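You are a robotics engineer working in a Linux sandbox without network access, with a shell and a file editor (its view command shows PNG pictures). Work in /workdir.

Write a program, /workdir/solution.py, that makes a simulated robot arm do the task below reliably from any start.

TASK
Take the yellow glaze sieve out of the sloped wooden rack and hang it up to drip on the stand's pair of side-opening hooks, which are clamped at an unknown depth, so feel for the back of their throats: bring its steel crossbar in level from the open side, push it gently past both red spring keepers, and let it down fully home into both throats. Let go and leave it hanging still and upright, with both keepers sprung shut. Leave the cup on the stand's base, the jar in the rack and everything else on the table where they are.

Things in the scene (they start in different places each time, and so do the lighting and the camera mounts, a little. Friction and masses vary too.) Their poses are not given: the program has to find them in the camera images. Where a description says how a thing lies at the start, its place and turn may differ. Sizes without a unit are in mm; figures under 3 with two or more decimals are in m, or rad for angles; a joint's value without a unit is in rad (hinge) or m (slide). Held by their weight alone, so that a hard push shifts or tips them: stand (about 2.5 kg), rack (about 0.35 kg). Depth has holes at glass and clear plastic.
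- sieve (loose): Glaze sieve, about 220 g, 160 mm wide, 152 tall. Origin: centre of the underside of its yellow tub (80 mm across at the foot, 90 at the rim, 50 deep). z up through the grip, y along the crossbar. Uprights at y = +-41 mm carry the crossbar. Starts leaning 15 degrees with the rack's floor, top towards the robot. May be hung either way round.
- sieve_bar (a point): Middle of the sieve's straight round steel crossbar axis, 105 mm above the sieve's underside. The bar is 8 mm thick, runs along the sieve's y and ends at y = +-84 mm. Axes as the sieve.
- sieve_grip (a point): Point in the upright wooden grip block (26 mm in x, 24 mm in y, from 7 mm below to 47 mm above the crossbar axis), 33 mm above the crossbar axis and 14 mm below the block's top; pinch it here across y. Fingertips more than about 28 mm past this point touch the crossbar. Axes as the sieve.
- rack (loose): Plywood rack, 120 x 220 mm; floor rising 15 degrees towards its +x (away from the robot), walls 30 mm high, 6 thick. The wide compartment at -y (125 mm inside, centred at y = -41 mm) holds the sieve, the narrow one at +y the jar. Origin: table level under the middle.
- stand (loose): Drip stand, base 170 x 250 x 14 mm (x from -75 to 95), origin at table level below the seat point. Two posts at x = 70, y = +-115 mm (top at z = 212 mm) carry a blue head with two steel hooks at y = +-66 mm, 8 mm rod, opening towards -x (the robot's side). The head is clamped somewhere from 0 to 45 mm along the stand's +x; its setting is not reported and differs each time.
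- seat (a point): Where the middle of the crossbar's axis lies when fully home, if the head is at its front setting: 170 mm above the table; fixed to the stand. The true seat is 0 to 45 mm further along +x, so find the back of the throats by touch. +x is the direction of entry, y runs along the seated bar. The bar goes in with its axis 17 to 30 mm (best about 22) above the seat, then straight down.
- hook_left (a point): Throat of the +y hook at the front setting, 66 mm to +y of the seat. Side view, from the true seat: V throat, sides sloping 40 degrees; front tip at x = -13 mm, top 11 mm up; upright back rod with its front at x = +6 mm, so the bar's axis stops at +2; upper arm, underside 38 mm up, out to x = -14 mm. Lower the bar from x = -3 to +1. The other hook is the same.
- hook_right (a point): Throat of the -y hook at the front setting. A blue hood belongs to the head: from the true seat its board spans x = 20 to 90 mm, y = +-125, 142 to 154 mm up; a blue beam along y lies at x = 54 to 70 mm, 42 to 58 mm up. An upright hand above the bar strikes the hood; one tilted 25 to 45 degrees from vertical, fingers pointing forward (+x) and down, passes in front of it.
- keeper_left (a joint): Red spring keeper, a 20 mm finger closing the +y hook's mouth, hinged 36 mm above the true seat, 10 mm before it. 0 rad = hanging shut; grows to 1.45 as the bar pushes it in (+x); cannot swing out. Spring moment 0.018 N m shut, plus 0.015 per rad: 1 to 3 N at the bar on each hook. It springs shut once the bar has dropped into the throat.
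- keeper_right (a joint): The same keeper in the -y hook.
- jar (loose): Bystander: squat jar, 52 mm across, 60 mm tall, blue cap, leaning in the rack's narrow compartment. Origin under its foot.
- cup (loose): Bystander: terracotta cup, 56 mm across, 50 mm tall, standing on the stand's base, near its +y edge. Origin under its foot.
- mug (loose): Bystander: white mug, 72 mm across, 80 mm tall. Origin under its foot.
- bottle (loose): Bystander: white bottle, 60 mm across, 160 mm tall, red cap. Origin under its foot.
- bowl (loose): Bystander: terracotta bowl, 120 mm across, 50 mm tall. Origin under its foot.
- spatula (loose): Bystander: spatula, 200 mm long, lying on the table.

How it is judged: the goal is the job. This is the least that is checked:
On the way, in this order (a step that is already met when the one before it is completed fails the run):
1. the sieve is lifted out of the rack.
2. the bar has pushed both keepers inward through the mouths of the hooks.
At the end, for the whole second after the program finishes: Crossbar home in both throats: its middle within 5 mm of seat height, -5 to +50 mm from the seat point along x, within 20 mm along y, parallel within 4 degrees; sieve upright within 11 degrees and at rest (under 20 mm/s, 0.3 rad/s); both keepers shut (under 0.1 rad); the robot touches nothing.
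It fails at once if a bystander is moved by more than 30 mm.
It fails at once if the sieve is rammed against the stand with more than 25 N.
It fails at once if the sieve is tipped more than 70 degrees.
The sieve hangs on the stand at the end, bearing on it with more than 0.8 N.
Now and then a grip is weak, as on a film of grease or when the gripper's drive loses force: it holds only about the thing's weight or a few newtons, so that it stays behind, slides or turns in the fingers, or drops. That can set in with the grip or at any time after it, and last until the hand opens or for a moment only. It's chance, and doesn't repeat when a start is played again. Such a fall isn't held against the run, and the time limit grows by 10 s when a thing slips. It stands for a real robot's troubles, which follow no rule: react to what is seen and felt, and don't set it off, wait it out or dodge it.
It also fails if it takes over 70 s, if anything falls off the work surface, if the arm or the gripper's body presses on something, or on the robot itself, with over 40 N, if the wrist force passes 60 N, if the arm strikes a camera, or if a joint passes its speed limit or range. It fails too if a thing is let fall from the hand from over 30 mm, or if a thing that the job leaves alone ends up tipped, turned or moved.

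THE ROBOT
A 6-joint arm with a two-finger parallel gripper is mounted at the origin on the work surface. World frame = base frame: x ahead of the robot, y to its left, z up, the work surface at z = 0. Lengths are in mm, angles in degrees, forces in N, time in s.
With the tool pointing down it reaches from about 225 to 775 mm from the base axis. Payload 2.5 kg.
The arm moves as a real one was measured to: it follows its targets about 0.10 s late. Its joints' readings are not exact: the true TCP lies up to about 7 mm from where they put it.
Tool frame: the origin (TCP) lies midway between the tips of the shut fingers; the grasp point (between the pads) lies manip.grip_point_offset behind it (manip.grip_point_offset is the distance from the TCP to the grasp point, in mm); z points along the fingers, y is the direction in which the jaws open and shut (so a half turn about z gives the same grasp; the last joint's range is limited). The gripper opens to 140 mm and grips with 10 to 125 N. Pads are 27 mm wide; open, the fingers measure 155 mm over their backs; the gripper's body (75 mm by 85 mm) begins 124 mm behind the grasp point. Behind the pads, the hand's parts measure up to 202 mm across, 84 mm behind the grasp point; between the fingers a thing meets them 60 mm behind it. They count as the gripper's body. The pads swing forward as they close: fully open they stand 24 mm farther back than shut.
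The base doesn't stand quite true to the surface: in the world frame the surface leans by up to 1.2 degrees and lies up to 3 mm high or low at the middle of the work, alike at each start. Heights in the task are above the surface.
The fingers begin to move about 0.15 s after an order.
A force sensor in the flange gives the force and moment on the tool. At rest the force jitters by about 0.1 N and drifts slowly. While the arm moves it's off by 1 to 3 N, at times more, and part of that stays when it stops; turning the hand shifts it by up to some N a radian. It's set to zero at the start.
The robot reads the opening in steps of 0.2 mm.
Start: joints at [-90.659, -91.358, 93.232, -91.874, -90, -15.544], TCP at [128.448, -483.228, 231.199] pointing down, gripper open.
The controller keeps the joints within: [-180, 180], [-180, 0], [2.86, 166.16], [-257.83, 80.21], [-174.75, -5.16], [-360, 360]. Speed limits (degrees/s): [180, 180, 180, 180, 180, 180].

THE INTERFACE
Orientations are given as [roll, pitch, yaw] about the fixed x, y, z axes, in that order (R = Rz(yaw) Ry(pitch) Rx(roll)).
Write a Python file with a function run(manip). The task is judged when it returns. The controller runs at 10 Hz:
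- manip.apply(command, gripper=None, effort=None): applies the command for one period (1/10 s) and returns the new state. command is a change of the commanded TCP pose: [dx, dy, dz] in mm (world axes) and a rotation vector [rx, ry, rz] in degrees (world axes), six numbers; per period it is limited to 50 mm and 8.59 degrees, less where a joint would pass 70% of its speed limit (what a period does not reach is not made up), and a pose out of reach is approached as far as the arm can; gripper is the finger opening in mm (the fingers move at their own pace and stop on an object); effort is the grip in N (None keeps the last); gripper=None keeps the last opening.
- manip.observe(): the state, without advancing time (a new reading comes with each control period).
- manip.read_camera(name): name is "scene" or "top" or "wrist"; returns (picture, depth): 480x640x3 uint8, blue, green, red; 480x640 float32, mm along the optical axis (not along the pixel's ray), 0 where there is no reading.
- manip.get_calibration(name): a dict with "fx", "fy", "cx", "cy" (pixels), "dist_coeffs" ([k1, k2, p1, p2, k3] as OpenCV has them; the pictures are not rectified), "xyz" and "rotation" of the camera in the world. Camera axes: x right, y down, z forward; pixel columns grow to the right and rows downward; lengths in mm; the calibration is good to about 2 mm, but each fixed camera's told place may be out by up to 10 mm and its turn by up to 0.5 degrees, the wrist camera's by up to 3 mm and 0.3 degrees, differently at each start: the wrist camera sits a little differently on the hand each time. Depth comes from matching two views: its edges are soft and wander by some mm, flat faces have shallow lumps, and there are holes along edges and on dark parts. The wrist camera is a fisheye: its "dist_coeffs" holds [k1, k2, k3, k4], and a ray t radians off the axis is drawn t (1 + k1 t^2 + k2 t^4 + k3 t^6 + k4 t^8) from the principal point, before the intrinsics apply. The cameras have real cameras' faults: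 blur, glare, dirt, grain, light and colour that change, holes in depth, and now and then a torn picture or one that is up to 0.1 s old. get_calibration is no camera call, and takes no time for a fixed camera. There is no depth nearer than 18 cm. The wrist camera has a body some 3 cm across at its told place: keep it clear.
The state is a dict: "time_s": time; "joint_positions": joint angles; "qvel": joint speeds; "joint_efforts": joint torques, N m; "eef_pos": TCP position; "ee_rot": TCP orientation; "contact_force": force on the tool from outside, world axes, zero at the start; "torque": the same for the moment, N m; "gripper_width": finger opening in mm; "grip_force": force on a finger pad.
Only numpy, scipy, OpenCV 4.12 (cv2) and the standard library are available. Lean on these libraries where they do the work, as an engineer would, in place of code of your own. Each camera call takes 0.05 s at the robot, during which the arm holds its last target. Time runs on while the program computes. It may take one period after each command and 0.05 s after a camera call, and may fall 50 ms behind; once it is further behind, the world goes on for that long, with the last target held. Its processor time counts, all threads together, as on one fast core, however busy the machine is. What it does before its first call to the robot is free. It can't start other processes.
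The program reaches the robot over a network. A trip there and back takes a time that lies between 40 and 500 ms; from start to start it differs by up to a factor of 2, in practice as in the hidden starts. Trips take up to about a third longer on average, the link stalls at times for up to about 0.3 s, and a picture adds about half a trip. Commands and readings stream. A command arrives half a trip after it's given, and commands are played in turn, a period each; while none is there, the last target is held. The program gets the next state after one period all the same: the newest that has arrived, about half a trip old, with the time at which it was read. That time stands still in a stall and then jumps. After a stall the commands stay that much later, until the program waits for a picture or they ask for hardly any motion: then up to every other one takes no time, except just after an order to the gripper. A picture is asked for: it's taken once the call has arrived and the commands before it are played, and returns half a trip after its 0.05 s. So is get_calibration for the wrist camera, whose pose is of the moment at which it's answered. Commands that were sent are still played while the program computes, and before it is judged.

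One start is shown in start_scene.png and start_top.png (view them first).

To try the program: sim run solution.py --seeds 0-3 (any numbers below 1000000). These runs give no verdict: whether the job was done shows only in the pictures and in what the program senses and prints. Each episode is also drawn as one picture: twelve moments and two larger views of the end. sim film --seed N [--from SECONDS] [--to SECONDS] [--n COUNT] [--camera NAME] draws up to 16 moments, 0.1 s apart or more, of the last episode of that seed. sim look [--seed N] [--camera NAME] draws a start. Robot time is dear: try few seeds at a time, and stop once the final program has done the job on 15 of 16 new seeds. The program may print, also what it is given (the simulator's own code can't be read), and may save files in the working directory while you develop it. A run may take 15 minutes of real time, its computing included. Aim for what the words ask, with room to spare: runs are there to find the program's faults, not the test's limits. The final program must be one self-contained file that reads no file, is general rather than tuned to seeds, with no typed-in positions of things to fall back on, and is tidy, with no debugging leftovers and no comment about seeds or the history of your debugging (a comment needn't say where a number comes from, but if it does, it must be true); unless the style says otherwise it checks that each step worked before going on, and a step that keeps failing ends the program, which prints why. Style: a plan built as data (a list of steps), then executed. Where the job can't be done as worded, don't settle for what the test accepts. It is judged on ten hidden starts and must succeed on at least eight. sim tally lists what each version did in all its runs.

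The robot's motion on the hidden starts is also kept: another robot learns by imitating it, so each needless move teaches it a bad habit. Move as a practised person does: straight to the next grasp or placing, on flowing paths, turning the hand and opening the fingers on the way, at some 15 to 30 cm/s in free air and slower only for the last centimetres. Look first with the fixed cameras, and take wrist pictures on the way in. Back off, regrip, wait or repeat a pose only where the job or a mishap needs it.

View /workdir/start_scene.png

View /workdir/start_top.png

```bash
cd /workdir; ls -la; sim --help; sim run --help; sim look --help; sim film --help; nproc; python3 -c "import numpy,scipy,cv2;print(numpy.__version__,scipy.__version__,cv2.__version__)"; python3 -c "import matplotlib"
```

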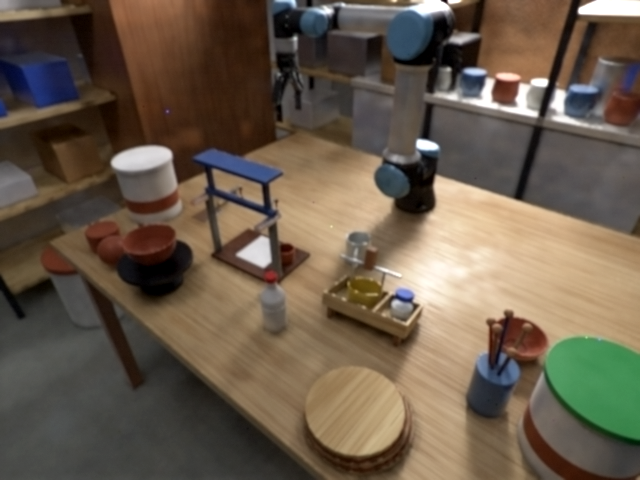

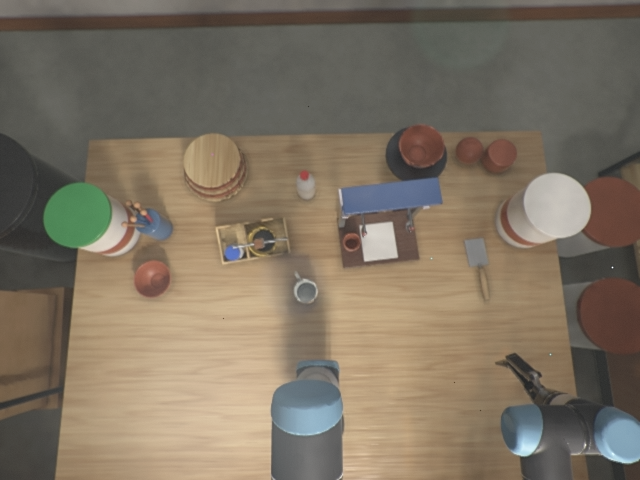

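```text
total 708
drwxr-xr-x  3 agent agent   4096 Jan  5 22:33 .
drwxr-xr-x 23 root  root    4096 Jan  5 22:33 ..
drwxr-xr-x  2 agent agent   4096 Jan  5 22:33 pics
-rw-r--r--  1 agent agent 372813 Jan  1  1970 start_scene.png
-rw-r--r--  1 agent agent 333575 Jan  1  1970 start_top.png
usage: sim [-h] {run,look,film,tally} ...

positional arguments:
  {run,look,film,tally}

options:
  -h, --help            show this help message and exit
usage: sim run [-h] [--seeds SEEDS] [--film] program

positional arguments:
  program

options:
  -h, --help     show this help message and exit
  --seeds SEEDS
  --film
usage: sim look [-h] [--seed SEED] [--camera CAMERA]

options:
  -h, --help       show this help message and exit
  --seed SEED
  --camera CAMERA
usage: sim film [-h] [--seed SEED] [--from START] [--to STOP] [--n N]
                [--camera CAMERA]

options:
  -h, --help       show this help message and exit
  --seed SEED
  --from START
  --to STOP
  --n N
  --camera CAMERA
4
2.3.5 1.16.1 4.12.0
Traceback (most recent call last):
  File "<string>", line 1, in <module>
    import matplotlib
ModuleNotFoundError: No module named 'matplotlib'
```

```bash
cd /workdir; mkdir -p data; cat > probe.py <<'E'
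import numpy as np, pickle, time, os
def run(manip):
    d={}
    d['s']=manip.observe()
    for n in ['top','scene','wrist']:
        t=manip.observe()['time_s']
        d[n]=(manip.read_camera(n),manip.get_calibration(n))
        print(n,d[n][1],t)
    print(d['s'], manip.grip_point_offset, [a for a in dir(manip) if a[0]!='_'])
    k=len([f for f in os.listdir('/workdir/data') if f.startswith('p')])
    pickle.dump(d,open(f'/workdir/data/p{k}.pkl','wb'))
E
sim run probe.py --seeds 0-3; ls data pics; sim tally
```

```text
seed 0: ran (1.73 s)
  peaks (forces smoothed over 0.04 s; joint_speed as a share of its limit): {'wrist_N': 0.01, 'joint_speed': 0.0}
  printed:
    top {'fx': 391.46, 'fy': 391.02, 'cx': 321.97, 'cy': 241.88, 'dist_coeffs': array([-0.05175,  0.06278,  0.00049,  0.00097, -0.02126]), 'xyz': array([ 320.09631713,   10.34659835, 1258.57460891]), 'rotation': array([-167.75878595,   -0.72418679,  -91.59817707])} 0.0
    scene {'fx': 425.72, 'fy': 425.72, 'cx': 319.5, 'cy': 239.5, 'dist_coeffs': array([-0.05,  0.06,  0.  ,  0.  ,  0.  ]), 'xyz': array([1221.78551933,  609.20995584,  799.92589022]), 'rotation': array([-1.26441437e+02, -4.12092827e-03,  1.31649725e+02])} 0.1083
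    wrist {'fx': 298.56, 'fy': 298.7, 'cx': 316.316, 'cy': 240.844, 'dist_coeffs': array([-0.0221 , -0.00037, -0.00071, -0.00026]), 'xyz': array([ 172.34725375, -552.27997121,  454.34931877]), 'rotation': array([ 1.66481402e+02, -1.48331858e-02, -1.65094444e+02])} 0.225
    {'time_s': 0.0, 'joint_positions': array([-90.66025784, -91.35880798,  93.23375507, -91.8730949 ,
           -90.00021046, -15.546866  ]), 'qvel': array([ 0.04238613, -0.04131625, -0.1380279 , -0.04558522, -0.13830712,
            0.02433675]), 'joint_efforts': array([ 2.58010020e-01, -2.35247641e+01, -2.36353173e+01, -2.59367704e+00,
           -1.56374680e-03,  3.46819576e-03]), 'eef_pos': array([ 128.4390001 , -483.21293776,  231.1857374 ]), 'ee_rot': array([-1.79999706e+02,  1.84082880e-03, -7.51133918e+01]), 'contact_force': array([0., 0., 0.]), 'torque': array([-3.54737009e-05, -4.99126304e-04,  3.01926692e-04]), 'grip_force': 0.0, 'gripper_width': 139.965} 18.8 ['PlanningError', 'apply', 'get_calibration', 'grip_point_offset', 'observe', 'read_camera']
seed 1: ran (1.77 s)
  peaks (forces smoothed over 0.04 s; joint_speed as a share of its limit): {'wrist_N': 0.01, 'joint_speed': 0.0}
  printed:
    top {'fx': 391.46, 'fy': 391.02, 'cx': 321.97, 'cy': 241.88, 'dist_coeffs': array([-0.05175,  0.06278,  0.00049,  0.00097, -0.02126]), 'xyz': array([ 296.75761031,   22.39082273, 1276.93358497]), 'rotation': array([-167.34972023,   -0.23315552,  -92.27767022])} 0.0
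    scene {'fx': 425.72, 'fy': 425.72, 'cx': 319.5, 'cy': 239.5, 'dist_coeffs': array([-0.05,  0.06,  0.  ,  0.  ,  0.  ]), 'xyz': array([1226.7106435 ,  586.09287015,  759.6248791 ]), 'rotation': array([-125.72454254,    0.25905715,  130.23847104])} 0.1
    wrist {'fx': 298.56, 'fy': 298.7, 'cx': 316.316, 'cy': 240.844, 'dist_coeffs': array([-0.0221 , -0.00037, -0.00071, -0.00026]), 'xyz': array([ 172.34933218, -552.27966105,  454.34920069]), 'rotation': array([ 1.66481403e+02, -1.48411115e-02, -1.65094444e+02])} 0.2333
    {'time_s': 0.0, 'joint_positions': array([-90.65888274, -91.35743288,  93.23169242, -91.87447   ,
           -89.99952291, -15.54342825]), 'qvel': array([-0.03578283,  0.01378742, -0.12135581, -0.00324407,  0.07921271,
            0.12296803]), 'joint_efforts': array([ 2.59904404e-01, -2.35362194e+01, -2.36309937e+01, -2.59237972e+00,
            8.08961239e-03,  8.10891843e-03]), 'eef_pos': array([ 128.45446191, -483.23263127,  231.19428047]), 'ee_rot': array([-1.79999597e+02, -3.30607399e-04, -7.51154545e+01]), 'contact_force': array([0., 0., 0.]), 'torque': array([0.00578516, 0.00385655, 0.00217991]), 'grip_force': 0.0, 'gripper_width': 139.965} 18.8 ['PlanningError', 'apply', 'get_calibration', 'grip_point_offset', 'observe', 'read_camera']
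seed 2: ran (1.9 s)
  peaks (forces smoothed over 0.04 s; joint_speed as a share of its limit): {'wrist_N': 0.01, 'joint_speed': 0.0}
  printed:
    top {'fx': 391.46, 'fy': 391.02, 'cx': 321.97, 'cy': 241.88, 'dist_coeffs': array([-0.05175,  0.06278,  0.00049,  0.00097, -0.02126]), 'xyz': array([ 311.53295777,   37.1231977 , 1288.0563737 ]), 'rotation': array([-167.35666867,   -0.95188582,  -96.01149583])} 0.0
    scene {'fx': 425.72, 'fy': 425.72, 'cx': 319.5, 'cy': 239.5, 'dist_coeffs': array([-0.05,  0.06,  0.  ,  0.  ,  0.  ]), 'xyz': array([1239.20999131,  619.68496236,  780.64355703]), 'rotation': array([-125.67575088,    1.66525541,  131.38228291])} 0.2083
    wrist {'fx': 298.56, 'fy': 298.7, 'cx': 316.316, 'cy': 240.844, 'dist_coeffs': array([-0.0221 , -0.00037, -0.00071, -0.00026]), 'xyz': array([ 172.35210609, -552.2780795 ,  454.34877648]), 'rotation': array([ 1.66481395e+02, -1.48443453e-02, -1.65094455e+02])} 0.3667
    {'time_s': 0.0, 'joint_positions': array([-90.65750764, -91.35743288,  93.23237997, -91.87378245,
           -90.00089801, -15.5427407 ]), 'qvel': array([-0.04987916, -0.05678828,  0.04705514,  0.04224514,  0.02444024,
           -0.05878123]), 'joint_efforts': array([ 2.58041402e-01, -2.35439198e+01, -2.36356587e+01, -2.59385119e+00,
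           -7.71076507e-04, -6.31879319e-03]), 'eef_pos': array([ 128.45790369, -483.22104739,  231.18717909]), 'ee_rot': array([ 1.79999447e+02,  1.36267745e-03, -7.51147669e+01]), 'contact_force': array([0., 0., 0.]), 'torque': array([-8.88087340e-05,  8.40457019e-04,  6.33783135e-04]), 'grip_force': 0.0, 'gripper_width': 139.965} 18.8 ['PlanningError', 'apply', 'get_calibration', 'grip_point_offset', 'observe', 'read_camera']
seed 3: ran (1.69 s)
  peaks (forces smoothed over 0.04 s; joint_speed as a share of its limit): {'wrist_N': 0.01, 'joint_speed': 0.0}
  printed:
    top {'fx': 391.46, 'fy': 391.02, 'cx': 321.97, 'cy': 241.88, 'dist_coeffs': array([-0.05175,  0.06278,  0.00049,  0.00097, -0.02126]), 'xyz': array([ 325.14836839,   21.3424744 , 1286.13807271]), 'rotation': array([-169.32636638,   -0.65783752,  -88.67176104])} 0.0
    scene {'fx': 425.72, 'fy': 425.72, 'cx': 319.5, 'cy': 239.5, 'dist_coeffs': array([-0.05,  0.06,  0.  ,  0.  ,  0.  ]), 'xyz': array([1240.33445657,  603.80019344,  783.37072915]), 'rotation': array([-125.9814407 ,    1.12214257,  131.25639523])} 0.1
    wrist {'fx': 298.56, 'fy': 298.7, 'cx': 316.316, 'cy': 240.844, 'dist_coeffs': array([-0.0221 , -0.00037, -0.00071, -0.00026]), 'xyz': array([ 172.34879578, -552.27994552,  454.34932059]), 'rotation': array([ 1.66481404e+02, -1.48451014e-02, -1.65094451e+02])} 0.2167
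    {'time_s': 0.0, 'joint_positions': array([-90.65819519, -91.35743288,  93.23169242, -91.87378245,
           -89.99814781, -15.5441158 ]), 'qvel': array([-0.06849493,  0.05033972, -0.01245729,  0.06474667, -0.06638421,
           -0.03223576]), 'joint_efforts': array([ 2.50729851e-01, -2.35568573e+01, -2.36376268e+01, -2.58405052e+00,
            3.35124118e-03, -1.27887967e-03]), 'eef_pos': array([ 128.46856034, -483.22705847,  231.19308065]), 'ee_rot': array([-1.79998088e+02, -3.67097198e-05, -7.51140794e+01]), 'contact_force': array([0., 0., 0.]), 'torque': array([-0.00455433,  0.00071333,  0.00347188]), 'grip_force': 0.0, 'gripper_width': 139.965} 18.8 ['PlanningError', 'apply', 'get_calibration', 'grip_point_offset', 'observe', 'read_camera']
4 run
data:
p0.pkl
p1.pkl
p2.pkl
p3.pkl

pics:
version 1, probe.py: 4 runs, on seeds 0-3; peak wrist force 0 N, highest fall 0 mm, largest shift of a thing to be left alone 0 mm
The program as it stands hasn't run.
```

```bash
cd /workdir; cat > v.py <<'E'
import pickle,cv2,numpy as np
T=[];S=[];D=[]
for k in range(4):
    d=pickle.load(open(f'data/p{k}.pkl','rb'))
    (im,dp),c=d['top']
    T.append(cv2.resize(im[120:340,150:500],None,fx=2.5,fy=2.5,interpolation=cv2.INTER_CUBIC))
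    D.append(cv2.resize(cv2.applyColorMap(np.clip((dp[120:340,150:500]-950)/400*255,0,255).astype(np.uint8),cv2.COLORMAP_TURBO),None,fx=2.5,fy=2.5,interpolation=0))
    S.append(d['scene'][0][0])
cv2.imwrite('a.png',np.vstack([np.hstack(T[:2]),np.hstack(T[2:])]))
cv2.imwrite('b.png',np.vstack([np.hstack(D[:2]),np.hstack(D[2:])]))
S[0]=d['wrist'][0][0]
cv2.imwrite('c.png',np.vstack([np.hstack(S[:2]),np.hstack(S[2:])]))
E
python3 v.py; for s in 4 5 6 7 8 9 10 11; do sim look --seed $s --camera top; done; ls pics
```

View /workdir/a.png

View /workdir/b.png

View /workdir/c.png

```text
picture: /workdir/pics/look_1.png
picture: /workdir/pics/look_2.png
picture: /workdir/pics/look_3.png
picture: /workdir/pics/look_4.png
picture: /workdir/pics/look_5.png
picture: /workdir/pics/look_6.png
picture: /workdir/pics/look_7.png
picture: /workdir/pics/look_8.png
look_1.png
look_2.png
look_3.png
look_4.png
look_5.png
look_6.png
look_7.png
look_8.png
```

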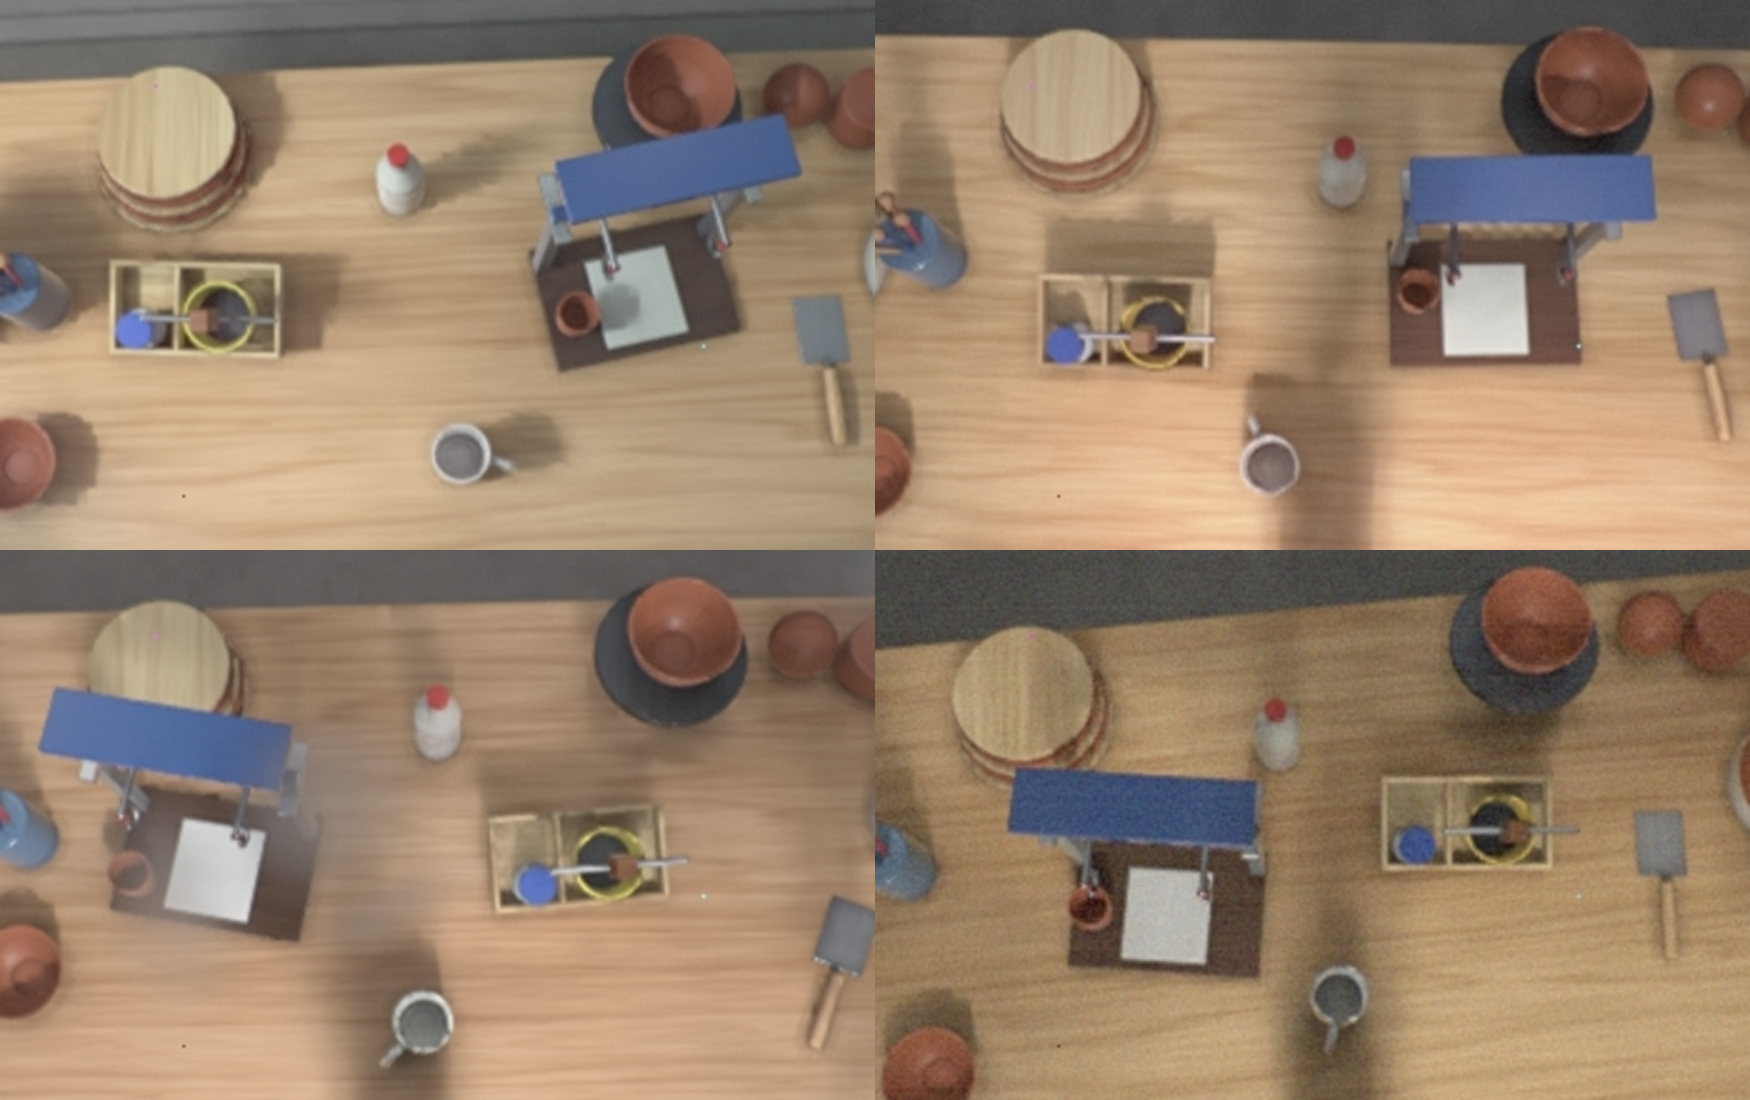

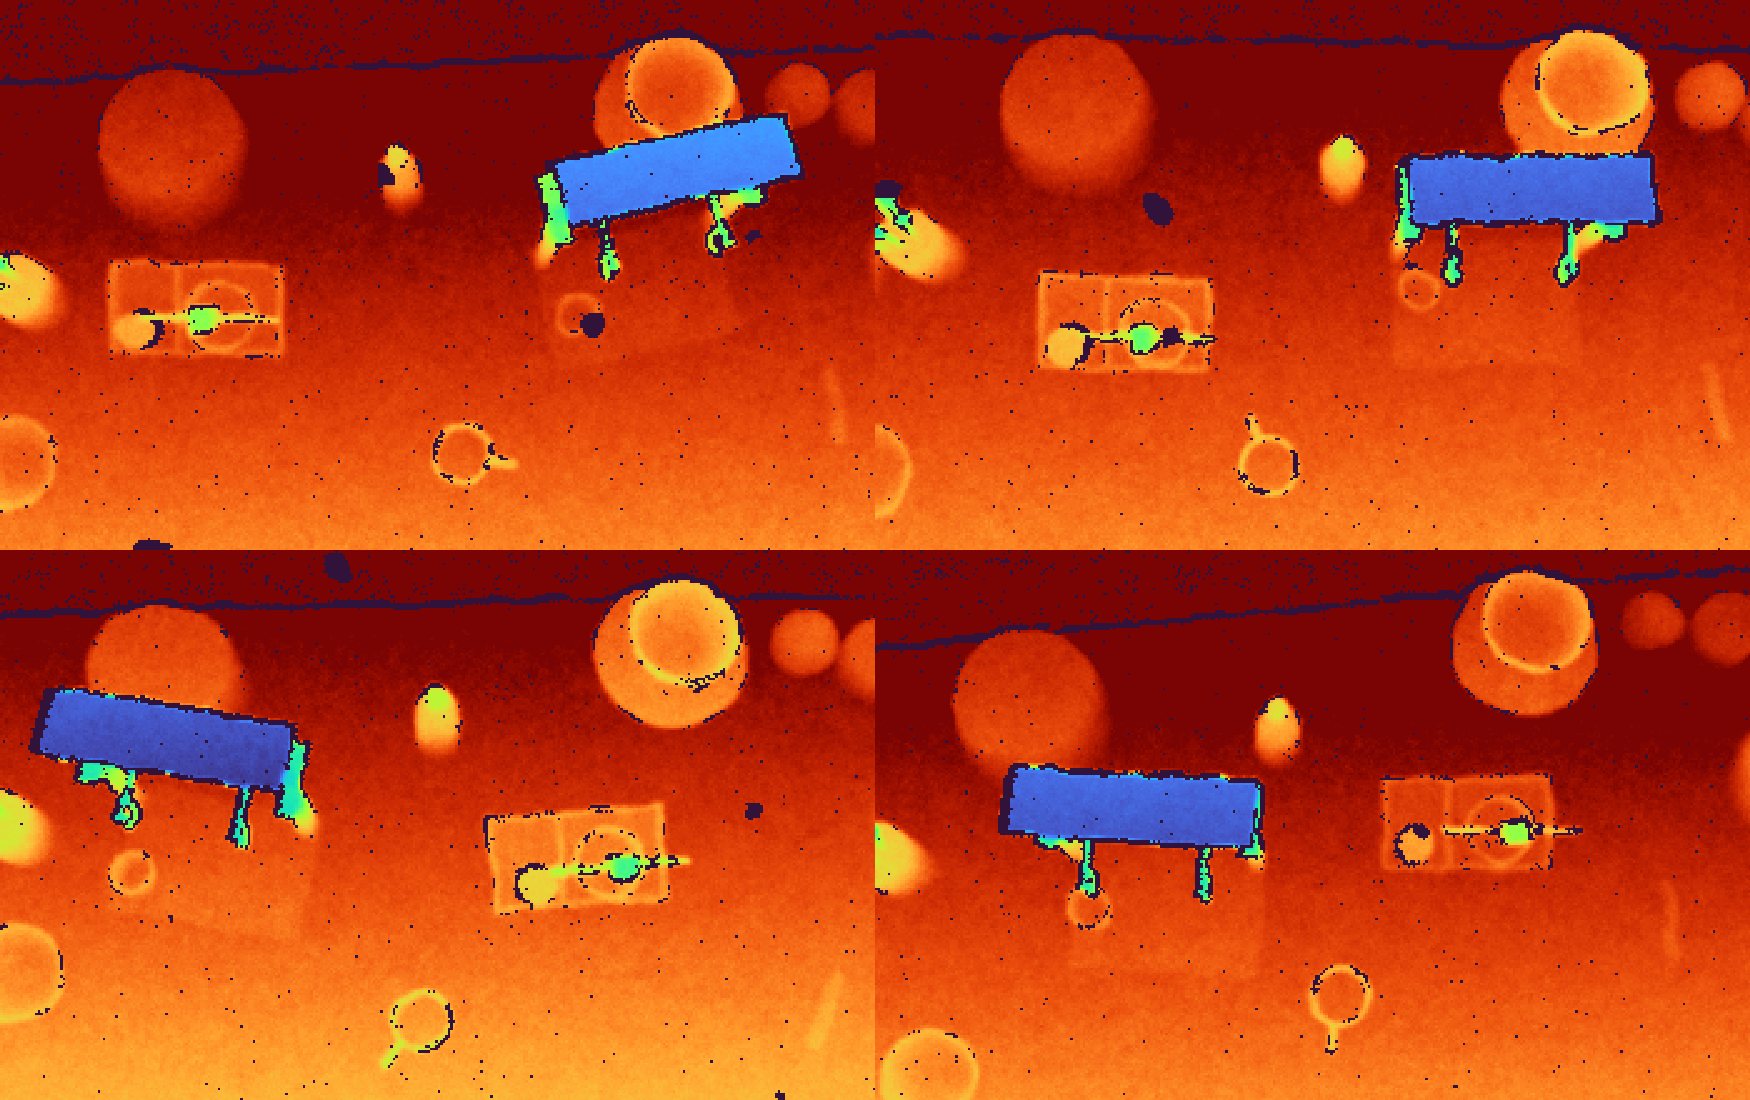

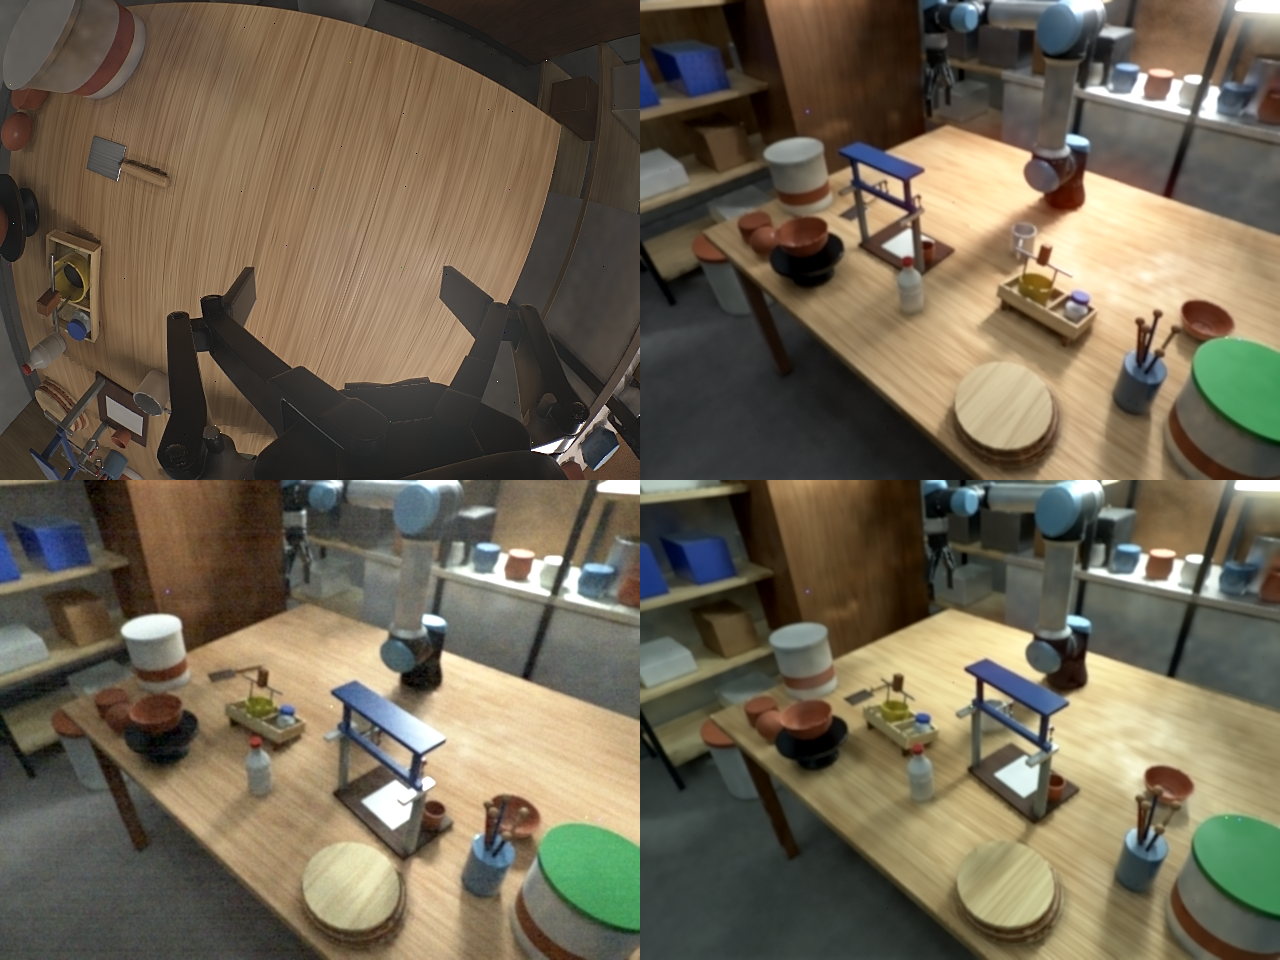

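```bash
cd /workdir; cat > v.py <<'E'
import pickle,cv2,numpy as np
from scipy.spatial.transform import Rotation as R
I=[cv2.imread(f'pics/look_{i}.png') for i in range(1,9)]
print(I[0].shape)
I=[cv2.resize(i,(640,480))[80:400] for i in I]
cv2.imwrite('a.png',np.vstack([np.hstack(I[i:i+2]) for i in range(0,8,2)]))
np.set_printoptions(precision=3,suppress=True)
d=pickle.load(open('data/p0.pkl','rb'))
s=d['s'];c=d['wrist'][1]
Rt=R.from_euler('xyz',s['ee_rot'],degrees=True);Rc=R.from_euler('xyz',c['rotation'],degrees=True)
print(Rt.as_matrix(),Rt.inv().apply(c['xyz']-s['eef_pos']),(Rt.inv()*Rc).as_matrix())
dp=d['wrist'][0][1]
cv2.imwrite('b.png',cv2.applyColorMap(np.clip((dp)/600*255,0,255).astype(np.uint8),cv2.COLORMAP_TURBO))
E
python3 v.py
```

View /workdir/a.png

View /workdir/b.png

```text
(480, 640, 3)
[[ 0.257 -0.966  0.   ]
 [-0.966 -0.257 -0.   ]
 [ 0.    -0.    -1.   ]] [  78.007  -24.687 -223.154] [[ 0.    -0.972 -0.234]
 [ 1.     0.     0.   ]
 [-0.    -0.234  0.972]]
```

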